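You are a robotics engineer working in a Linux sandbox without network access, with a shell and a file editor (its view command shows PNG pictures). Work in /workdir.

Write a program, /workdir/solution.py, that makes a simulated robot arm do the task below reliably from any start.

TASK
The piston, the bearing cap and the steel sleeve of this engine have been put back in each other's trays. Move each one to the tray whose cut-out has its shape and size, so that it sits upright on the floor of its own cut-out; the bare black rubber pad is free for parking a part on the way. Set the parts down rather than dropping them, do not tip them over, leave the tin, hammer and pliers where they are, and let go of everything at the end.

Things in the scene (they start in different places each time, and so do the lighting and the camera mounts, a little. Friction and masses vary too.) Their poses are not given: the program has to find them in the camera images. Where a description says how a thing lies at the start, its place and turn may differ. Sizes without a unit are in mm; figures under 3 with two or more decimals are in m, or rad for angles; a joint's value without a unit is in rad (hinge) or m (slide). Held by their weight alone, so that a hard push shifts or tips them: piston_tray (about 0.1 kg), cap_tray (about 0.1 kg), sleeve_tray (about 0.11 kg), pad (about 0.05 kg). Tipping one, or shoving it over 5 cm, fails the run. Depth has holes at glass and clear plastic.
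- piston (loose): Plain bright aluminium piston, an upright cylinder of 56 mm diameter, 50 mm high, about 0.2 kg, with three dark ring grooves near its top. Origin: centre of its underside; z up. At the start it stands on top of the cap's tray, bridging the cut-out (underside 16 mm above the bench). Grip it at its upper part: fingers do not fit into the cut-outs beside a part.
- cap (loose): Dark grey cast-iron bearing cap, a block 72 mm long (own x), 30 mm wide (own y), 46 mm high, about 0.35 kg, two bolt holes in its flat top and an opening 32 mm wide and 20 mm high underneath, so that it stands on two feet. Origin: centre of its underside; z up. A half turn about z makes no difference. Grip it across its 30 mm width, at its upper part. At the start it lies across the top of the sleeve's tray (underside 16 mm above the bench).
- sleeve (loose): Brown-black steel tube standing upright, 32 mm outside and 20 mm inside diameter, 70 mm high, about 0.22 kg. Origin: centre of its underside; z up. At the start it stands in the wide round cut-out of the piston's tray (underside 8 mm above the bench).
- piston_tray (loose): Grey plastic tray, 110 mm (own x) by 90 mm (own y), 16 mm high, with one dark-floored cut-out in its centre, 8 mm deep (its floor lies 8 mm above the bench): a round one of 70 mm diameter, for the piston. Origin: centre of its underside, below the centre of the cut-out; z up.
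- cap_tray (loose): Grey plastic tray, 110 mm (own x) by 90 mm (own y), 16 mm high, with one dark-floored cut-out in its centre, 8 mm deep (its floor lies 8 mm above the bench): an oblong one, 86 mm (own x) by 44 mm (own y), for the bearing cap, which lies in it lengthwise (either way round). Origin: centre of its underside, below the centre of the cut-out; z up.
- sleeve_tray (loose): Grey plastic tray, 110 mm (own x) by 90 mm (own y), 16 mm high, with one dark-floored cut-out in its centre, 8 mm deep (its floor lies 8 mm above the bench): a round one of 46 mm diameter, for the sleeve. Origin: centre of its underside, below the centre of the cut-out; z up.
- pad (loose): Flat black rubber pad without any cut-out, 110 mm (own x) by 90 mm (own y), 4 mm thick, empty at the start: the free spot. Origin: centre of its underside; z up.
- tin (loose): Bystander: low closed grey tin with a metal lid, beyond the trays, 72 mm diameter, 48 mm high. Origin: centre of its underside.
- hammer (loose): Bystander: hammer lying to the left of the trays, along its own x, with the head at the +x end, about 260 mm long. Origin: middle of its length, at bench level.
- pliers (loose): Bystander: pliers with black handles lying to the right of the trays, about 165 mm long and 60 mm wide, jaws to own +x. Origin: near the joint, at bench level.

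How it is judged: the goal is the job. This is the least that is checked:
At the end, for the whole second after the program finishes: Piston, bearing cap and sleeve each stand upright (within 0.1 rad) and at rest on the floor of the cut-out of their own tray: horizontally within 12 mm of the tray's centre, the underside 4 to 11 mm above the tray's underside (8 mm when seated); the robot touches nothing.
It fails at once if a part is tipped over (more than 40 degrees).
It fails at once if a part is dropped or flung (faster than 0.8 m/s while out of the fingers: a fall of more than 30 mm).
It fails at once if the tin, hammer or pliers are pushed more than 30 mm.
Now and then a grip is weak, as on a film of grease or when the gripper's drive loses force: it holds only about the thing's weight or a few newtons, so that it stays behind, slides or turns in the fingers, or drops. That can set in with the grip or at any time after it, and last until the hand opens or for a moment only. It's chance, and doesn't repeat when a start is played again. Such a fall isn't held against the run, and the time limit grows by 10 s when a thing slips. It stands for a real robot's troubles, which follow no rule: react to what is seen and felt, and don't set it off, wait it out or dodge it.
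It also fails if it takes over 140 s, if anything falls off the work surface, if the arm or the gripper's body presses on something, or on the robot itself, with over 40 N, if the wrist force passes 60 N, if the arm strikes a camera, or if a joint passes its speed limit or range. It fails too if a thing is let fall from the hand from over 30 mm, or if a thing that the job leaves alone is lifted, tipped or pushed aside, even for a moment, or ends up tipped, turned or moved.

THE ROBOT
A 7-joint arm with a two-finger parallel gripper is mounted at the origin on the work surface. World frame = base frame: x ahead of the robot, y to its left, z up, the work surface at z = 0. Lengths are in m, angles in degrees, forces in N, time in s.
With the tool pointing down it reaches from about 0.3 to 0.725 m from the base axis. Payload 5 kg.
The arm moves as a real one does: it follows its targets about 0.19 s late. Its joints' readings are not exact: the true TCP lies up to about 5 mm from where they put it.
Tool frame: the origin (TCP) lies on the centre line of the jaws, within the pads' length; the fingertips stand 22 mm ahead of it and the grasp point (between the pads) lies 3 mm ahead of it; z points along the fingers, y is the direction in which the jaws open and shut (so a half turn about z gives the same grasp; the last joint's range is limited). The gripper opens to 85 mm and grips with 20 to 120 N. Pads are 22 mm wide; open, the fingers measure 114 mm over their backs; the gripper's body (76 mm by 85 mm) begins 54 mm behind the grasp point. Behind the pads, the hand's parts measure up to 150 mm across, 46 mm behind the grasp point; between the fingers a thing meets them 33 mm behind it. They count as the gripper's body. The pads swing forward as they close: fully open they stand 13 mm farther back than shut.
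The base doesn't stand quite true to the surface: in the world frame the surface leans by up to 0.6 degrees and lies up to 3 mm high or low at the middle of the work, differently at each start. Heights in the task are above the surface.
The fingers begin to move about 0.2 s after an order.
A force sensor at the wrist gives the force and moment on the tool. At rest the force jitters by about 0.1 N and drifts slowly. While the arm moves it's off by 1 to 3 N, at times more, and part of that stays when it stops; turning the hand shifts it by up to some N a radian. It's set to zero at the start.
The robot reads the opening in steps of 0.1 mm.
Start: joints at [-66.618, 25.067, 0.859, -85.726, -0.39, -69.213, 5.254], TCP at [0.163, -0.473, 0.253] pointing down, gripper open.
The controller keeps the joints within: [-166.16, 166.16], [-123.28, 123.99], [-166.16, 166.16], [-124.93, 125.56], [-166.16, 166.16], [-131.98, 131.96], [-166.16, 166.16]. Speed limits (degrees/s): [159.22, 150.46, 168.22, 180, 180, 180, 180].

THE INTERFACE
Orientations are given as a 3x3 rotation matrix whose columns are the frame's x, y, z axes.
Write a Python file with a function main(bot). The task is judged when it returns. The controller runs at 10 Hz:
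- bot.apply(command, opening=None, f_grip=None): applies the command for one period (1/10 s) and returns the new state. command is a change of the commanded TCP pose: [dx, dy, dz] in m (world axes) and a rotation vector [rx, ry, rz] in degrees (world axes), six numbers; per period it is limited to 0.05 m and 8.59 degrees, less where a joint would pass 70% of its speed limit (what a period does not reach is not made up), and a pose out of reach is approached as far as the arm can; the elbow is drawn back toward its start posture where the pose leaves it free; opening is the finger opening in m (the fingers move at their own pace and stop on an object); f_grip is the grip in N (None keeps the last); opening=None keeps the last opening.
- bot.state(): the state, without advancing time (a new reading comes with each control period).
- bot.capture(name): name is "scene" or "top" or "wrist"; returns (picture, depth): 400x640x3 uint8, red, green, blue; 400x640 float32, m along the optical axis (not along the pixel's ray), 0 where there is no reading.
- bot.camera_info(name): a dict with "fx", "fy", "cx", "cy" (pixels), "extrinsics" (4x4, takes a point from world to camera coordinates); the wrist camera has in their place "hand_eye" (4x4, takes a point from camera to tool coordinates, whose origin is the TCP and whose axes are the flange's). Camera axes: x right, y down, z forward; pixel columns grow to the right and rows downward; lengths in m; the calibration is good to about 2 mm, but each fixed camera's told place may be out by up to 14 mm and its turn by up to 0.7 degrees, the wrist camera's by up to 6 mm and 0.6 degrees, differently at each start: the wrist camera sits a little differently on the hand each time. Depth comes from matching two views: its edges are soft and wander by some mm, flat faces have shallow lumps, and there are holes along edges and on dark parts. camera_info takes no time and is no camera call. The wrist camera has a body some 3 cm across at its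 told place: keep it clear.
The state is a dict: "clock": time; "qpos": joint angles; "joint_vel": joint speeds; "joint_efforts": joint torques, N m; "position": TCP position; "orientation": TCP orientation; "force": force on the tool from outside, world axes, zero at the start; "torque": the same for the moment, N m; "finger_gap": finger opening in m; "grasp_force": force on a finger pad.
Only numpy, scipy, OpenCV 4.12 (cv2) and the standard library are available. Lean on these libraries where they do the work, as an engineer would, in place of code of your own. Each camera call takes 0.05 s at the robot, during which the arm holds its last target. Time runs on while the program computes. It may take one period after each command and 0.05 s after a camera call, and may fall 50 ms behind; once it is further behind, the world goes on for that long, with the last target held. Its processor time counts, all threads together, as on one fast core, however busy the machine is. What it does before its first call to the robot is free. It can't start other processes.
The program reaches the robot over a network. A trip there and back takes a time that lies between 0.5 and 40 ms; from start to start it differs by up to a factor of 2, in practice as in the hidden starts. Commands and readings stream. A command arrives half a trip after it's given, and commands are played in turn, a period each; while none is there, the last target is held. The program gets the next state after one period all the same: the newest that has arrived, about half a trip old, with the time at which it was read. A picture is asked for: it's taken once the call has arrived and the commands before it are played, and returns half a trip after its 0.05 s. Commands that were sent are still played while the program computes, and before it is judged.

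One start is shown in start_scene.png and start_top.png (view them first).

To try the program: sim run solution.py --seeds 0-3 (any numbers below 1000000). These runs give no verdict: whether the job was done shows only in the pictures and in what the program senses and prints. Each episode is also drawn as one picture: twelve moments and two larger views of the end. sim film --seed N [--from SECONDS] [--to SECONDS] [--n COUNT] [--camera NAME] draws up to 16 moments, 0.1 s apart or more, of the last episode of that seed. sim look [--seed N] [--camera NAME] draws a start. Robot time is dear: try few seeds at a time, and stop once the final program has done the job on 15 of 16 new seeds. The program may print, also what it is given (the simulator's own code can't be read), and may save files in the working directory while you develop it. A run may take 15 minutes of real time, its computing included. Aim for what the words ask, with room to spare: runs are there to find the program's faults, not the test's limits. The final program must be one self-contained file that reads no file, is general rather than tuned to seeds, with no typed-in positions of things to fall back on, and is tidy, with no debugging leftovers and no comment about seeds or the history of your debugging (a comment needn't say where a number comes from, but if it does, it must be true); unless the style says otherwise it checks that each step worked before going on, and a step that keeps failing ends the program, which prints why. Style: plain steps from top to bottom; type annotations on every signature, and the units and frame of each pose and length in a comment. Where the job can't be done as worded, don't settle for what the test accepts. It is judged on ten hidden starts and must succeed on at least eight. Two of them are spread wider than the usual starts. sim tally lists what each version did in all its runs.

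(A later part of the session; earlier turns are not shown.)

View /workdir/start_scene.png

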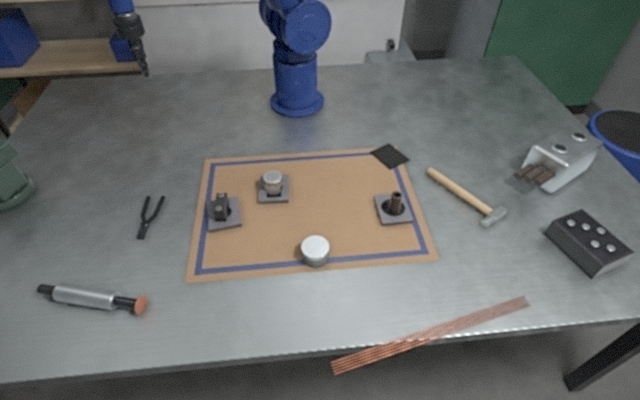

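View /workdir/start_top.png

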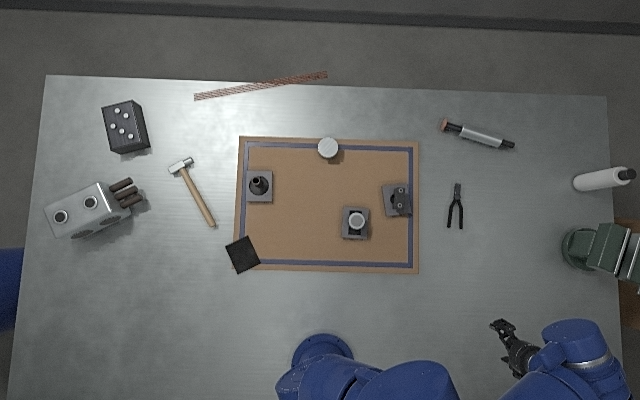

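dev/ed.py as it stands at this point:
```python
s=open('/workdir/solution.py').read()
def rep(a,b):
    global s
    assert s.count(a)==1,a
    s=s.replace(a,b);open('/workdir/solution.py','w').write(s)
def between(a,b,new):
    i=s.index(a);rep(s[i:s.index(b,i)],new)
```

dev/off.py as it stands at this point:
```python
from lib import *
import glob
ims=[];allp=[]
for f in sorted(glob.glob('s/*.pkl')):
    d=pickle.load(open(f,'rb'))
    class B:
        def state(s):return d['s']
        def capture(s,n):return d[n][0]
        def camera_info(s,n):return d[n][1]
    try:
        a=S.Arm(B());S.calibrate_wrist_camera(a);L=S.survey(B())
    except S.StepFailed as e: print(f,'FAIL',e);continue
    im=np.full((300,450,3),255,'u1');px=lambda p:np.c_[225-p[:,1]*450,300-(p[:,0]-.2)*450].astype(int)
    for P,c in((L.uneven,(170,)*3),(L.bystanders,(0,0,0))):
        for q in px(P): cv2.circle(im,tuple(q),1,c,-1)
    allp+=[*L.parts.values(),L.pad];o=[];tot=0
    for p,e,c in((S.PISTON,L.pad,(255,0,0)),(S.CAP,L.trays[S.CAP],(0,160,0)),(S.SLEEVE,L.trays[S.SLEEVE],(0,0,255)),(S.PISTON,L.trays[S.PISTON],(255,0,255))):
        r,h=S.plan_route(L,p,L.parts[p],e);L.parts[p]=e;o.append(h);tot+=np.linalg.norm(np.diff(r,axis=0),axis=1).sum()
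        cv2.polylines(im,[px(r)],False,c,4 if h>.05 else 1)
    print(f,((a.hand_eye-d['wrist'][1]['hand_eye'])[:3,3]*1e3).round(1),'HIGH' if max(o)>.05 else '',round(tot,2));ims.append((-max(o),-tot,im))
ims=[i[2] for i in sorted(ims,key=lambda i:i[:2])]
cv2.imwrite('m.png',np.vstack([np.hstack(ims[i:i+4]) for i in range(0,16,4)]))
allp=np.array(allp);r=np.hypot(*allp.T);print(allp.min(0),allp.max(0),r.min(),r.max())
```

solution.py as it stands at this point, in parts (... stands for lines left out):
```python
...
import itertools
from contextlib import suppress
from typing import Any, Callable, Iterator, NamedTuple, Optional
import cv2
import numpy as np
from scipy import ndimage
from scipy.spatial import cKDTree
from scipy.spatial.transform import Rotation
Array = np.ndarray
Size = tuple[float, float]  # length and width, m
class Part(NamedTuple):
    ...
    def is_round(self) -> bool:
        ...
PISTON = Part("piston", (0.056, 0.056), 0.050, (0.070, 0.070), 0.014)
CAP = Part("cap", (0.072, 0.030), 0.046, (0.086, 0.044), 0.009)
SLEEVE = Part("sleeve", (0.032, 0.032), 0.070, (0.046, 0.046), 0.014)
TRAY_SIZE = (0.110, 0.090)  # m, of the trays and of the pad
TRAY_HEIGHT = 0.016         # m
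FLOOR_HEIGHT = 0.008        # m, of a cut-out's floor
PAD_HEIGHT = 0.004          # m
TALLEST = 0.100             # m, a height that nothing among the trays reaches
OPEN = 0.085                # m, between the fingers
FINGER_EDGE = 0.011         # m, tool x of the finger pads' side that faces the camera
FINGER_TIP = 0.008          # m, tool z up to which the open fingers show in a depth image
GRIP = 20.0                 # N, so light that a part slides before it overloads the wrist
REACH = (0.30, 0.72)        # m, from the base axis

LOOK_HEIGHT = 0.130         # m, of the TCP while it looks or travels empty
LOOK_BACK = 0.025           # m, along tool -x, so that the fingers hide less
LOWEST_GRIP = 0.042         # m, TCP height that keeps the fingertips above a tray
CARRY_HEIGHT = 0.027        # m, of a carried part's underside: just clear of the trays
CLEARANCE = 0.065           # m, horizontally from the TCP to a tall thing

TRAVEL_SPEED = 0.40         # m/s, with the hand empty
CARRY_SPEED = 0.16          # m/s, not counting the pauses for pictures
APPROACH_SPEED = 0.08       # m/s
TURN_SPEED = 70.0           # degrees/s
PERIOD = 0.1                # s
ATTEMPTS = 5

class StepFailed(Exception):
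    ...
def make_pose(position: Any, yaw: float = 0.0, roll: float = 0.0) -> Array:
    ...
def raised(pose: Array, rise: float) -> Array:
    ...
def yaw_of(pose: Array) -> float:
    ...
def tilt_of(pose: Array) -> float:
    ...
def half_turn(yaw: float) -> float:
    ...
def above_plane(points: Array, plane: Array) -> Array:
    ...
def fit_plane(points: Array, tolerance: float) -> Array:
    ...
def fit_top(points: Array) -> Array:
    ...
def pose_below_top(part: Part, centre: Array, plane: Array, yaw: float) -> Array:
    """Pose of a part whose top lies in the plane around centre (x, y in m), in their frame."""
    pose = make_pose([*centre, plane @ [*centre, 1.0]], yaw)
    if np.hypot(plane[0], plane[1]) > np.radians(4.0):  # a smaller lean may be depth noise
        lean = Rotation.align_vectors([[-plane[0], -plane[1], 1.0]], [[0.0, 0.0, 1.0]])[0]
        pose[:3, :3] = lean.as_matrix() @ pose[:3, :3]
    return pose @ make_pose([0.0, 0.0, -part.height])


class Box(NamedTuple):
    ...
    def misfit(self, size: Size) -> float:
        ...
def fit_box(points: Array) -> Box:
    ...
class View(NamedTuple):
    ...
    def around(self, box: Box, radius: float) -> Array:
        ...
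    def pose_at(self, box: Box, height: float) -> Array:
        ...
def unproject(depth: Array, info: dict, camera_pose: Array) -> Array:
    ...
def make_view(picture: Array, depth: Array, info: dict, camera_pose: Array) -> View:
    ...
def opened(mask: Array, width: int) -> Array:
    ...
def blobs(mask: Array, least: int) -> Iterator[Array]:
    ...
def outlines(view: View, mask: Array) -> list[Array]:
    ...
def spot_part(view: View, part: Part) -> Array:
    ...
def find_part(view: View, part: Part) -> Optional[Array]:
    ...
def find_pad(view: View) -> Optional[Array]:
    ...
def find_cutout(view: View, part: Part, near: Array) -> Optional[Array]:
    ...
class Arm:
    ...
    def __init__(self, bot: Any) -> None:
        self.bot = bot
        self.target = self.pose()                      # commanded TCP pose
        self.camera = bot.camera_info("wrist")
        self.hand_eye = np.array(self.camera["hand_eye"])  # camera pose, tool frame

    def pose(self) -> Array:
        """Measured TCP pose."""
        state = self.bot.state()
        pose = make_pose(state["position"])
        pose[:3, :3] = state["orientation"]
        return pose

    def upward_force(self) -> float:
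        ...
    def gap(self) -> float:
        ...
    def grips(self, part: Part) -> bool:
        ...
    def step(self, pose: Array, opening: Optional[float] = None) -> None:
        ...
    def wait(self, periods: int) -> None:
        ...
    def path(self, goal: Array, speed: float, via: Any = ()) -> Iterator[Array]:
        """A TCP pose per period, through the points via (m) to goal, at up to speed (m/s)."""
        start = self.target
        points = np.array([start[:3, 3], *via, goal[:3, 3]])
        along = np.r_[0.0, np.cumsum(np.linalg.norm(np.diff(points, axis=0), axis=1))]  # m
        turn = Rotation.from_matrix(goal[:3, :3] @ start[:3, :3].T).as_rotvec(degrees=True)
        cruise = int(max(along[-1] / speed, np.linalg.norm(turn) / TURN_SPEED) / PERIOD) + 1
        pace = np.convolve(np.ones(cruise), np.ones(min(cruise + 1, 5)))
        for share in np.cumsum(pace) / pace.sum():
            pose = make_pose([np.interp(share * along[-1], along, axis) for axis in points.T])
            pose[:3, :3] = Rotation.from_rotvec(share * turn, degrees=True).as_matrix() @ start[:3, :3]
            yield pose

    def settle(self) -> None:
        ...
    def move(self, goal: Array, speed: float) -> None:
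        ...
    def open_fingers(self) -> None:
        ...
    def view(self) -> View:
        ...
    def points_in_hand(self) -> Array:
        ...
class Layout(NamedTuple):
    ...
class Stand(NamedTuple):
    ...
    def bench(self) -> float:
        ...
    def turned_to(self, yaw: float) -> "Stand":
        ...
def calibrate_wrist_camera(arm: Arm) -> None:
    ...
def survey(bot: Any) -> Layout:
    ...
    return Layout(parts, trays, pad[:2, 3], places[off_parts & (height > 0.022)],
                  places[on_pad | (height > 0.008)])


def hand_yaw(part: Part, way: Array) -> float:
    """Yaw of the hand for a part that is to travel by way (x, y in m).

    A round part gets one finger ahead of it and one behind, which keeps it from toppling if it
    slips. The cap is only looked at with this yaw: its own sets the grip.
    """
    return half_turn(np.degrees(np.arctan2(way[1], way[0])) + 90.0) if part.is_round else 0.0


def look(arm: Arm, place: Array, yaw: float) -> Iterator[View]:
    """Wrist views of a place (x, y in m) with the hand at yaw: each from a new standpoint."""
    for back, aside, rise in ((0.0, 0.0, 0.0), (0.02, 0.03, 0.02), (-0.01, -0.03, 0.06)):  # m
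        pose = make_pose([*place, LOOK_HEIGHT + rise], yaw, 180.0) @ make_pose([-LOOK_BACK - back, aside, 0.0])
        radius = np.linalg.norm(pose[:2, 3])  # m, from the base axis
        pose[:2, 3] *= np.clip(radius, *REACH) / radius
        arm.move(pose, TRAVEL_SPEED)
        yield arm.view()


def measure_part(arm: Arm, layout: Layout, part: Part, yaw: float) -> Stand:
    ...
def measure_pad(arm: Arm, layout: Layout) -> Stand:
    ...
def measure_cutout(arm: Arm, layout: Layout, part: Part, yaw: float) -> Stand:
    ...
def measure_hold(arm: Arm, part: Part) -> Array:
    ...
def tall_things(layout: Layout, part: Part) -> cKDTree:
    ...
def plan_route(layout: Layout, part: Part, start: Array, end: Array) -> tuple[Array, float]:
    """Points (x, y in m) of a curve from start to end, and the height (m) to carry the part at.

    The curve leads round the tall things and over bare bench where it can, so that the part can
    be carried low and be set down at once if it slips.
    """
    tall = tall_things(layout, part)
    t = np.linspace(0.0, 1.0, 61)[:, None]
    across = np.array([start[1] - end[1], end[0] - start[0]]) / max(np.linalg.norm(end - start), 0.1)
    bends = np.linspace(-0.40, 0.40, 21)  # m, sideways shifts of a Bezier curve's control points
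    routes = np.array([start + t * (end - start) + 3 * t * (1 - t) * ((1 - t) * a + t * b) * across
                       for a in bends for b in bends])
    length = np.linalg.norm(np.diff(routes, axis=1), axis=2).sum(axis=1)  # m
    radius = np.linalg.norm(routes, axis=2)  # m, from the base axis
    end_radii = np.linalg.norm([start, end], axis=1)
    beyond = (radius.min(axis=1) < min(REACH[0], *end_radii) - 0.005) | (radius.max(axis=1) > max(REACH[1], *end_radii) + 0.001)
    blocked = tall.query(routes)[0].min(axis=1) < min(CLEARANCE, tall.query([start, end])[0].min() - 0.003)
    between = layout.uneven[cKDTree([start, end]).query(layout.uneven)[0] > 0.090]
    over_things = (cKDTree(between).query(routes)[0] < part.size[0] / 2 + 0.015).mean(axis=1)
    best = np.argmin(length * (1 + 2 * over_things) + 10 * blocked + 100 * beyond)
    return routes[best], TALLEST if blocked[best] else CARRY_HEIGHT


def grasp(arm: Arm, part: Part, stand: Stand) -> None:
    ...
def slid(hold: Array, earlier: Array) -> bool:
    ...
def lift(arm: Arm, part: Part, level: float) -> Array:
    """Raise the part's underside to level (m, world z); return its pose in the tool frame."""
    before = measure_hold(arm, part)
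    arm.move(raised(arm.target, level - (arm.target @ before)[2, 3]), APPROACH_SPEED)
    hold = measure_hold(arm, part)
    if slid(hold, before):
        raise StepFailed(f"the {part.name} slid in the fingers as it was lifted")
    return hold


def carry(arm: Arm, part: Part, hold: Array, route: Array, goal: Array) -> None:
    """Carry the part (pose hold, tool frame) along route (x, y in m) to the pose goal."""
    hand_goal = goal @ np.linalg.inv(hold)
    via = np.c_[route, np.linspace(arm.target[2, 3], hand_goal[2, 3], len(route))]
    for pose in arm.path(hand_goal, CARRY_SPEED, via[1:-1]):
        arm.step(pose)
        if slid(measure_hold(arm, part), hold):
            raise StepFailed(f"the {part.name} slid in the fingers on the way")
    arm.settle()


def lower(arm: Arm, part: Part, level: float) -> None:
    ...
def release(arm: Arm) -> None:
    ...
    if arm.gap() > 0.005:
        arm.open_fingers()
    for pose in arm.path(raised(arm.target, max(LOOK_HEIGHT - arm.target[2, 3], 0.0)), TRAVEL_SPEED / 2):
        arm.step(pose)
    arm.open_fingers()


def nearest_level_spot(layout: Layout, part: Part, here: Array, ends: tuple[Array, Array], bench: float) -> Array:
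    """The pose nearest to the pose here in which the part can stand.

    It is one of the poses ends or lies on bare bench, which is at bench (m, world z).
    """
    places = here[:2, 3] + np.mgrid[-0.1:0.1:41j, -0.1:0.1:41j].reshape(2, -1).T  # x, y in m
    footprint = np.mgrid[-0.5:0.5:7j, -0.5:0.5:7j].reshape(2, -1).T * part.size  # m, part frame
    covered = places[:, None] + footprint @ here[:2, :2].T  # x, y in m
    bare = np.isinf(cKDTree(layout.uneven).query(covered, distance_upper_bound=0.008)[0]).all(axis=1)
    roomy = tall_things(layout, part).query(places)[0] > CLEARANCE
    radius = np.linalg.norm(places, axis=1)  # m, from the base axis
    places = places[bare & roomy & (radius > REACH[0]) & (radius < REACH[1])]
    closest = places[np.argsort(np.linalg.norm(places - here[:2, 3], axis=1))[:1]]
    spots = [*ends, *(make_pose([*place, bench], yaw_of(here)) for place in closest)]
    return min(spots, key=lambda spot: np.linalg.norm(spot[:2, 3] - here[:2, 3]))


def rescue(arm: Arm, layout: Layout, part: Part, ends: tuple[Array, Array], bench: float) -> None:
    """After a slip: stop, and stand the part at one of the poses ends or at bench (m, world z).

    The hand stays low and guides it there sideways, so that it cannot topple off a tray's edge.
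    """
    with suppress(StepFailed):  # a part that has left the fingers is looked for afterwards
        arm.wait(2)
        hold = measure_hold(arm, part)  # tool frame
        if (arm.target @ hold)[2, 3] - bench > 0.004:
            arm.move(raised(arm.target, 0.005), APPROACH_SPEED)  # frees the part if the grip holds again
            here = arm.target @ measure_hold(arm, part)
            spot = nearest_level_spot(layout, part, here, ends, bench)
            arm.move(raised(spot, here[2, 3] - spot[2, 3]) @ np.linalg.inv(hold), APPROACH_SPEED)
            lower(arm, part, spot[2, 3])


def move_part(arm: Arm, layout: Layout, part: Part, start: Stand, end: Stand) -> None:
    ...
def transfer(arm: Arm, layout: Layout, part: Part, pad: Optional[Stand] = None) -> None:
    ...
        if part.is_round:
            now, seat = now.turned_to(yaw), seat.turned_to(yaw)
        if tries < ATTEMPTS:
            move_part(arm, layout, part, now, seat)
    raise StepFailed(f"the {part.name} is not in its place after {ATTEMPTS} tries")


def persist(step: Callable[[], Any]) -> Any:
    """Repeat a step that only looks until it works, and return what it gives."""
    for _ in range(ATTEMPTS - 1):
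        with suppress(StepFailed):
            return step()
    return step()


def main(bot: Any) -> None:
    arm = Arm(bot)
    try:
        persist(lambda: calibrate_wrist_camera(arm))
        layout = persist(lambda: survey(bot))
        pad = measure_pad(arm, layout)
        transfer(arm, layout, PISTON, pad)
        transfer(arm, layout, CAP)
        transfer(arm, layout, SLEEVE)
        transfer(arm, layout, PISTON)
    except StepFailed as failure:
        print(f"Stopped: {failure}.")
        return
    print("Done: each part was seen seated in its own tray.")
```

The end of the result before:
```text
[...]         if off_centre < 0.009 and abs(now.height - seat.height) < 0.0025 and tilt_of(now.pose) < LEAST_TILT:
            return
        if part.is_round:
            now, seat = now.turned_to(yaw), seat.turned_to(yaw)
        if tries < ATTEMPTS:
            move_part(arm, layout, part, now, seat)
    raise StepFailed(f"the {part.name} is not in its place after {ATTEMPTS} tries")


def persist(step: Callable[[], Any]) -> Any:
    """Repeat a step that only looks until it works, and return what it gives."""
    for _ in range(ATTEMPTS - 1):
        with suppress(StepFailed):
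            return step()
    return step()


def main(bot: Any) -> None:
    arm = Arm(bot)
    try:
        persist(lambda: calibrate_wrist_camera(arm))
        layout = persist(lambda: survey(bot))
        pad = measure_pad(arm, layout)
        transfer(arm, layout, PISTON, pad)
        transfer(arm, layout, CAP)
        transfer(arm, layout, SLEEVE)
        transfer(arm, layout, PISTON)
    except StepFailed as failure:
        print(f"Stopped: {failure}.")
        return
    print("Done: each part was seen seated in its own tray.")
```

```bash
cd /workdir/dev; python3 - <<'E'
from ed import *
rep('''horizontally from the TCP to a tall thing
''','''horizontally from the TCP to a tall thing
LEAST_TILT = 4.0            # degrees; a part's smaller lean may be depth noise
''')
rep("np.radians(4.0):  # a smaller lean may be depth noise","np.tan(np.radians(LEAST_TILT)):")
between('    end_radii =','    between = layout','''    beyond = ((radius.min(axis=1) < min(REACH[0], radius[0, 0], radius[0, -1]) - 0.005)
              | (radius.max(axis=1) > max(REACH[1], radius[0, 0], radius[0, -1]) + 0.001))
    needed = np.clip(tall.query([start, end])[0].min() - 0.003, 0.050, CLEARANCE)  # m, less if an end is tight
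    blocked = tall.query(routes, distance_upper_bound=CLEARANCE)[0].min(axis=1) < needed
''')
rep('''    between = layout.uneven[cKDTree([start, end]).query(layout.uneven)[0] > 0.090]
    over_things = (cKDTree(between).query(routes)[0] < part.size[0] / 2 + 0.015).mean(axis=1)
''','''    between = cKDTree(layout.uneven[cKDTree([start, end]).query(layout.uneven)[0] > 0.090])
    margin = part.size[0] / 2 + 0.015  # m
    over_things = np.isfinite(between.query(routes, distance_upper_bound=margin)[0]).mean(axis=1)
''')
between('def persist(','def main(','''def persist(step: Callable[..., Any], *arguments: Any) -> Any:
    """Try a step that only takes pictures until it works, and return what it gives."""
    for _ in range(ATTEMPTS - 1):
        with suppress(StepFailed):
            return step(*arguments)
    return step(*arguments)


''')
rep("persist(lambda: calibrate_wrist_camera(arm))","persist(calibrate_wrist_camera, arm)")
rep("persist(lambda: survey(bot))","persist(survey, bot)")
rep("so that it cannot topple off a tray's edge.","which props it up at a tray's edge.")
rep("which keeps it from toppling if it\n    slips.","which props it up if it\n    slips.")
rep("here: Array, ends: tuple[Array, Array], bench: float) -> Array:","here: Array,\n                       ends: tuple[Array, Array], bench: float) -> Array:")
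rep('''        self.target = self.pose()                      # commanded TCP pose''','''        self.target = self.pose()  # commanded TCP pose, world frame''')
rep('"""Measured TCP pose."""','"""Measured TCP pose, world frame."""')
rep("    hand_goal = goal @ np.linalg.inv(hold)\n","    hand_goal = goal @ np.linalg.inv(hold)  # TCP pose, world frame\n")
rep("hand_goal[2, 3], len(route))]\n","hand_goal[2, 3], len(route))]  # m, world frame\n")
rep("    before = measure_hold(arm, part)\n","    before = measure_hold(arm, part)  # tool frame\n")
rep("            here = arm.target @ measure_hold(arm, part)\n","            here = arm.target @ measure_hold(arm, part)  # the part's pose, world frame\n")
rep('''yaw, 180.0) @ make_pose([-LOOK_BACK - back, aside, 0.0])
''','''yaw, 180.0)  # TCP pose, world frame
        pose = pose @ make_pose([-LOOK_BACK - back, aside, 0.0])
''')
rep("np.ones(min(cruise + 1, 5)))\n","np.ones(min(cruise + 1, 5)))  # speeds up, then slows down\n")
E
python3 off.py | grep -E "HIGH|FAIL"; grep -B3 23369 p2.txt | head -1; cd ..; sim run solution.py --seeds 100-107 | sed 's/(forces.*limit)//' | grep -v printed:
```

```text
s/23369.pkl [-3.2 -0.   4.4] HIGH 1.32
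seed 17: ran (1.42 s)
seed 100: ran (102.64 s, 0.23 s of it while the program computed)
  peaks : {'wrist_N': 11.1, 'joint_speed': 0.45}
    Trying again: the piston slid in the fingers as it was lifted.
    Trying again: the piston slid in the fingers as it was lifted.
    Done: each part was seen seated in its own tray.
seed 101: ran (93.21 s, 0.38 s of it while the program computed)
  peaks : {'wrist_N': 16.28, 'joint_speed': 0.37}
    Trying again: the cap slid in the fingers as it was lifted.
    Done: each part was seen seated in its own tray.
seed 102: ran (98.76 s, 0.21 s of it while the program computed)
  peaks : {'wrist_N': 10.64, 'joint_speed': 0.44}
    Trying again: the piston slid in the fingers as it was lifted.
    Trying again: the sleeve slid in the fingers as it was lifted.
    Done: each part was seen seated in its own tray.
seed 103: ran (82.18 s, 0.28 s of it while the program computed)
  peaks : {'wrist_N': 13.71, 'joint_speed': 0.3}
    Done: each part was seen seated in its own tray.
seed 104: ran (93.21 s, 0.25 s of it while the program computed)
  peaks : {'wrist_N': 21.65, 'joint_speed': 0.32}
    Trying again: the sleeve slid in the fingers as it was lifted.
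    Done: each part was seen seated in its own tray.
seed 105: ran (81.03 s, 0.1 s of it while the program computed)
  peaks : {'wrist_N': 10.03, 'joint_speed': 0.38}
    Done: each part was seen seated in its own tray.
seed 106: ran (79.99 s, 0.12 s of it while the program computed)
  peaks : {'wrist_N': 13.19, 'joint_speed': 0.48}
    Done: each part was seen seated in its own tray.
seed 107: ran (74.74 s, 0.12 s of it while the program computed)
  peaks : {'wrist_N': 11.83, 'joint_speed': 0.37}
    Done: each part was seen seated in its own tray.
seed 100 drawn, picture: /workdir/pics/film_74_100.png
seed 101 drawn, picture: /workdir/pics/film_74_101.png
seed 102 drawn, picture: /workdir/pics/film_74_102.png
seed 103 drawn, picture: /workdir/pics/film_74_103.png
seed 104 drawn, picture: /workdir/pics/film_74_104.png
seed 105 drawn, picture: /workdir/pics/film_74_105.png
seed 106 drawn, picture: /workdir/pics/film_74_106.png
seed 107 drawn, picture: /workdir/pics/film_74_107.png
8 run
```

```bash
cd /workdir; sim run solution.py --seeds 108-115 | sed 's/(forces.*limit)//' | grep -v -E "printed:|drawn"; sim run solution.py --seeds 17 | sed 's/(forces.*limit)//'; grep -B3 23369 dev/p2.txt
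python3 - <<'E'
import cv2,glob,numpy as np
o=[]
for s in range(100,116):
    im=cv2.imread(glob.glob(f'pics/film_*_{s}.png')[0])
    a=cv2.resize(im[520:630,960:1160],(400,220),interpolation=cv2.INTER_CUBIC);b=cv2.resize(im[790:1010,710:1110],(400,220))
    t=np.vstack([a,b]);cv2.putText(t,str(s),(4,20),0,.7,(0,255,255),2);o.append(t)
cv2.imwrite('dev/m.png',np.vstack([np.hstack(o[i:i+4]) for i in range(0,16,4)]))
E
sim film --seed 100 --from 9 --to 13 --n 12 --camera wrist
```

View /workdir/dev/m.png

```text
seed 108: ran (84.53 s, 0.26 s of it while the program computed)
  peaks : {'wrist_N': 13.24, 'joint_speed': 0.32}
    Done: each part was seen seated in its own tray.
seed 109: ran (79.28 s, 0.29 s of it while the program computed)
  peaks : {'wrist_N': 34.3, 'joint_speed': 0.47}
    Done: each part was seen seated in its own tray.
seed 110: ran (73.66 s, 0.11 s of it while the program computed)
  peaks : {'wrist_N': 12.94, 'joint_speed': 0.49}
    Done: each part was seen seated in its own tray.
seed 111: ran (82.79 s, 0.21 s of it while the program computed)
  peaks : {'wrist_N': 18.45, 'joint_speed': 0.5}
    Done: each part was seen seated in its own tray.
seed 112: ran (77.52 s, 0.15 s of it while the program computed)
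  peaks : {'wrist_N': 15.22, 'joint_speed': 0.37}
    Done: each part was seen seated in its own tray.
seed 113: ran (82.78 s, 0.11 s of it while the program computed)
  peaks : {'wrist_N': 24.86, 'joint_speed': 0.39}
    Done: each part was seen seated in its own tray.
seed 114: ran (83.46 s, 0.1 s of it while the program computed)
  peaks : {'wrist_N': 11.56, 'joint_speed': 0.37}
    Done: each part was seen seated in its own tray.
seed 115: ran (91.89 s, 0.16 s of it while the program computed)
  peaks : {'wrist_N': 17.15, 'joint_speed': 0.49}
    Trying again: the piston slid in the fingers on the way.
    Done: each part was seen seated in its own tray.
8 run
seed 17: ran (86.52 s, 0.26 s of it while the program computed)
  peaks : {'wrist_N': 20.55, 'joint_speed': 0.35}
  printed:
    Done: each part was seen seated in its own tray.
seed 17 drawn, picture: /workdir/pics/film_83_17.png
1 run
seed 17: ran (1.42 s)
  peaks (forces smoothed over 0.04 s; joint_speed as a share of its limit): {'wrist_N': 0.03, 'joint_speed': 0.0}
  printed:
    /workdir/dev/s/23369.pkl
picture: /workdir/pics/part_0_100.png
```

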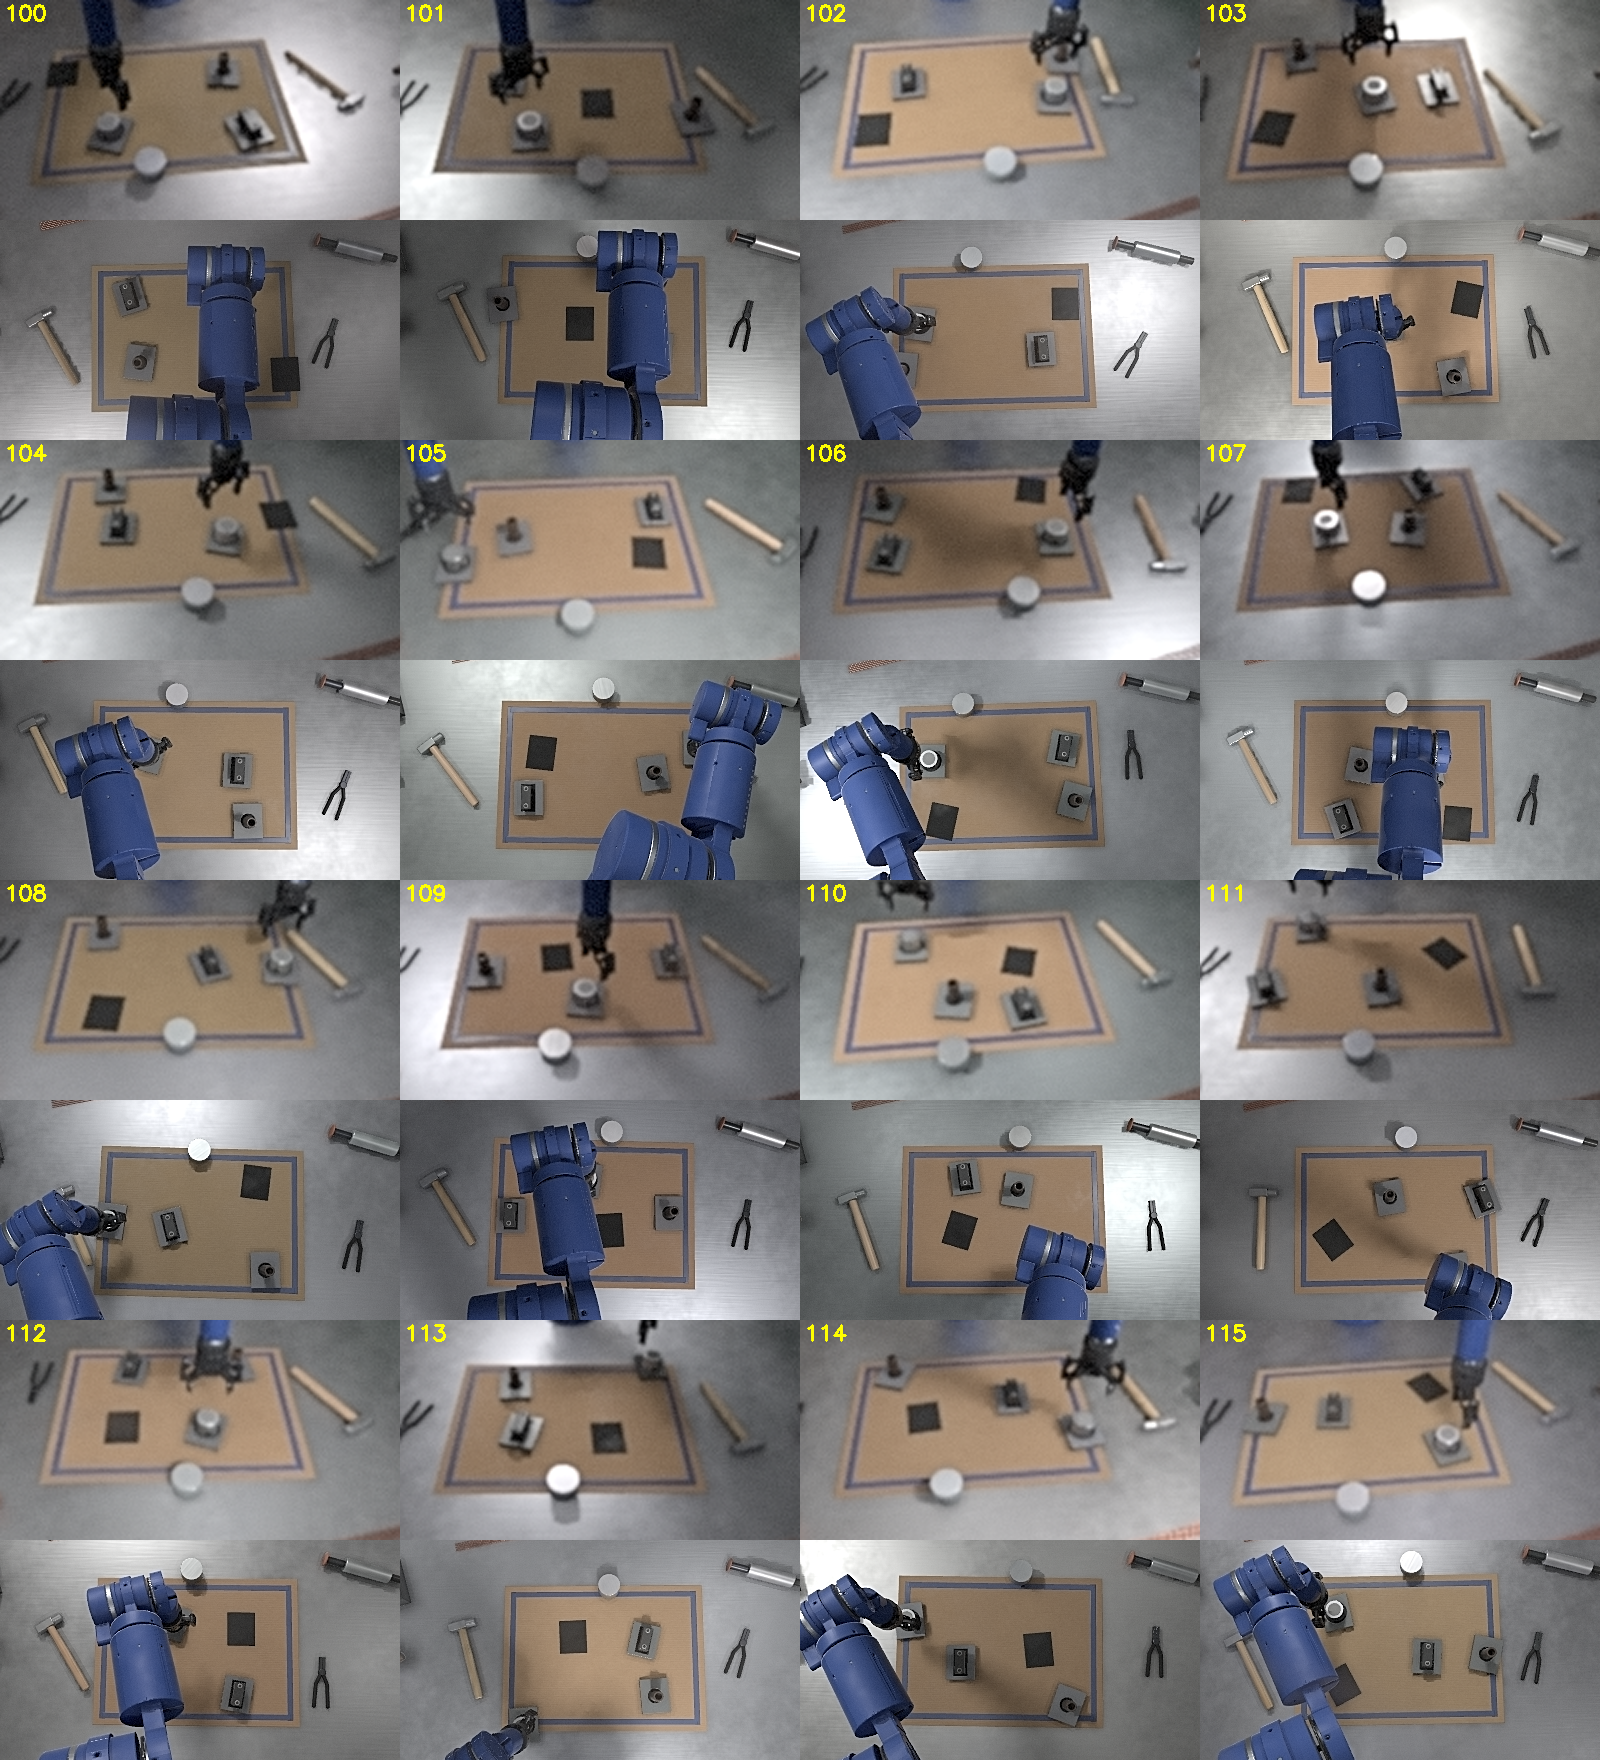

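```bash
cd /workdir; python3 - <<'E'
import cv2,glob,numpy as np
o=[]
for s in range(100,116):
    im=cv2.imread(glob.glob(f'pics/film_*_{s}.png')[0])
    a=im[70:180,40:270];b=im[520:630,940:1170]
    t=np.dstack([b[...,1],b[...,1],a[...,1]]);t=cv2.resize(t,None,fx=2,fy=2,interpolation=cv2.INTER_CUBIC);cv2.putText(t,str(s),(4,20),0,.7,(0,255,255),2);o.append(t)
cv2.imwrite('dev/m.png',np.vstack([np.hstack(o[i:i+4]) for i in range(0,16,4)]))
E
cp pics/film_*_115.png dev/f115.png; sim tally | tail -25; grep -n -i -E "seed|debug|open\(|pickle" solution.py
```

View /workdir/dev/m.png

View /workdir/dev/f115.png

```text
version 1, dev/p0.py: 1 runs, on seeds 0; peak wrist force 0 N, highest fall 0 mm, largest shift of a thing to be left alone 0 mm
version 2, dev/p1.py: 1 runs, on seeds 0; peak wrist force 22 N, highest fall 0 mm, largest shift of a thing to be left alone 0 mm
version 3, dev/traced.py: 2 runs, on seeds 0-1; peak wrist force 36 N, highest fall 0 mm, largest shift of a thing to be left alone 0 mm
version 4, dev/traced.py: 4 runs, on seeds 0,2-4; peak wrist force 35 N, highest fall 0 mm, largest shift of a thing to be left alone 0 mm
version 5, dev/traced.py: 6 runs, on seeds 5-10; peak wrist force 20 N, highest fall 0 mm, largest shift of a thing to be left alone 0 mm
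version 6, dev/faulty.py: 4 runs, on seeds 11-14; peak wrist force 35 N, highest fall 16 mm, largest shift of a thing to be left alone 28 mm
version 7, dev/faulty.py: 4 runs, on seeds 11-14; peak wrist force 46 N, highest fall 12 mm, largest shift of a thing to be left alone 0 mm
version 8, dev/faulty.py: 4 runs, on seeds 13-16; peak wrist force 30 N, highest fall 65 mm, largest shift of a thing to be left alone 0 mm
version 9, dev/p2.py: 40 runs, on seeds 16-55; peak wrist force 0 N, highest fall 0 mm, largest shift of a thing to be left alone 0 mm
version 10, solution.py as it stands: 17 runs, on seeds 17,100-115; peak wrist force 34 N, highest fall 0 mm, largest shift of a thing to be left alone 0 mm
```

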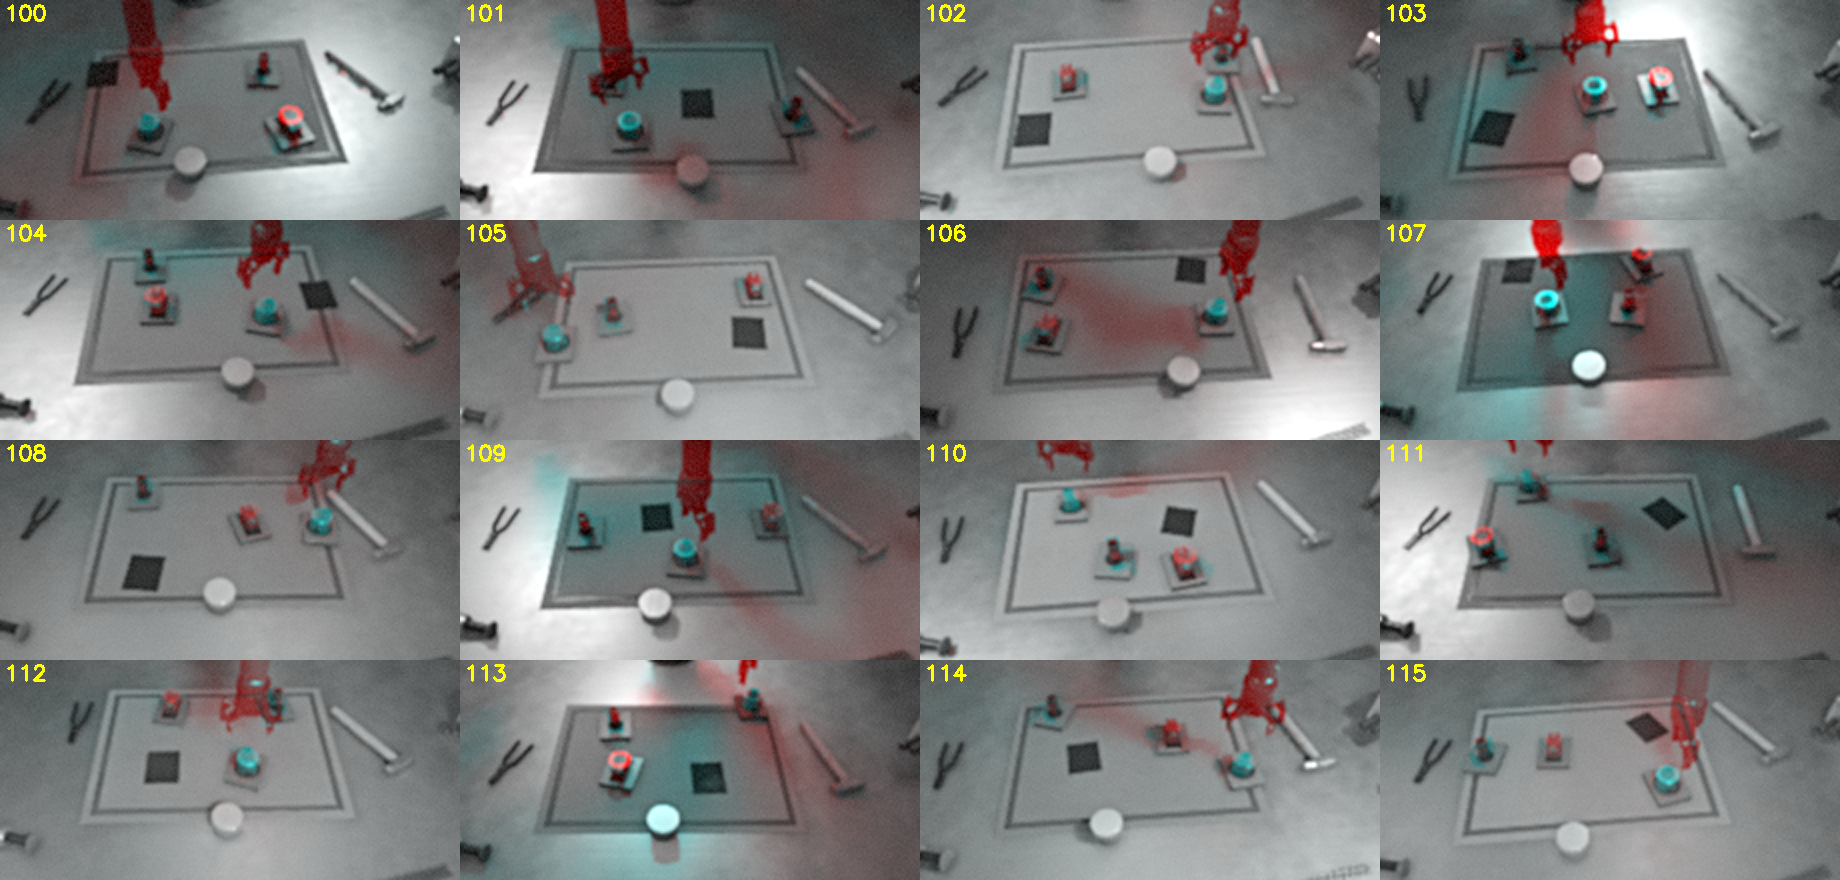

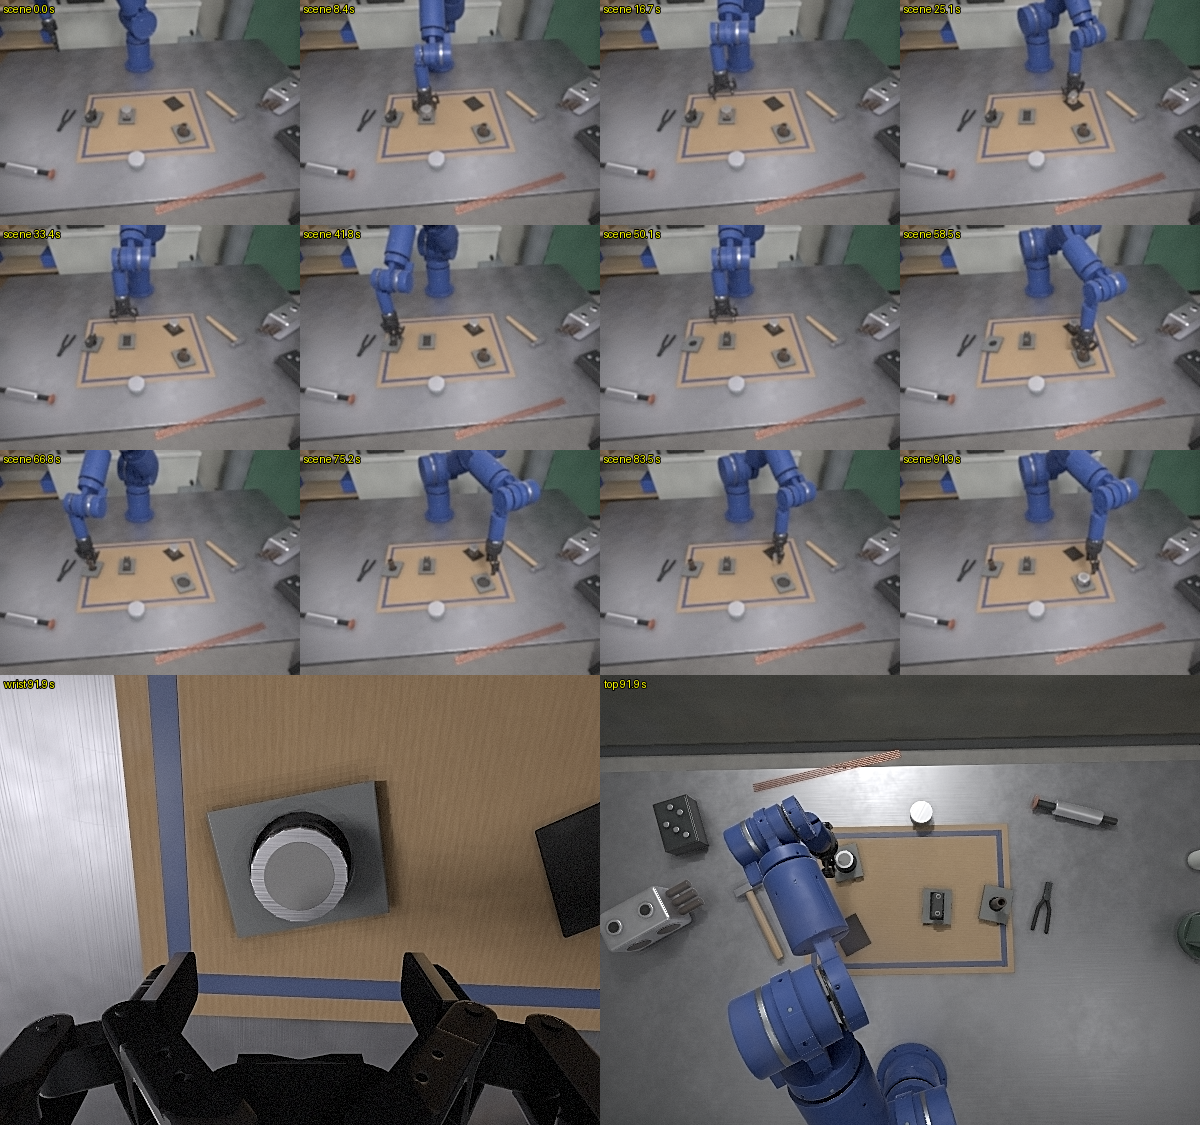

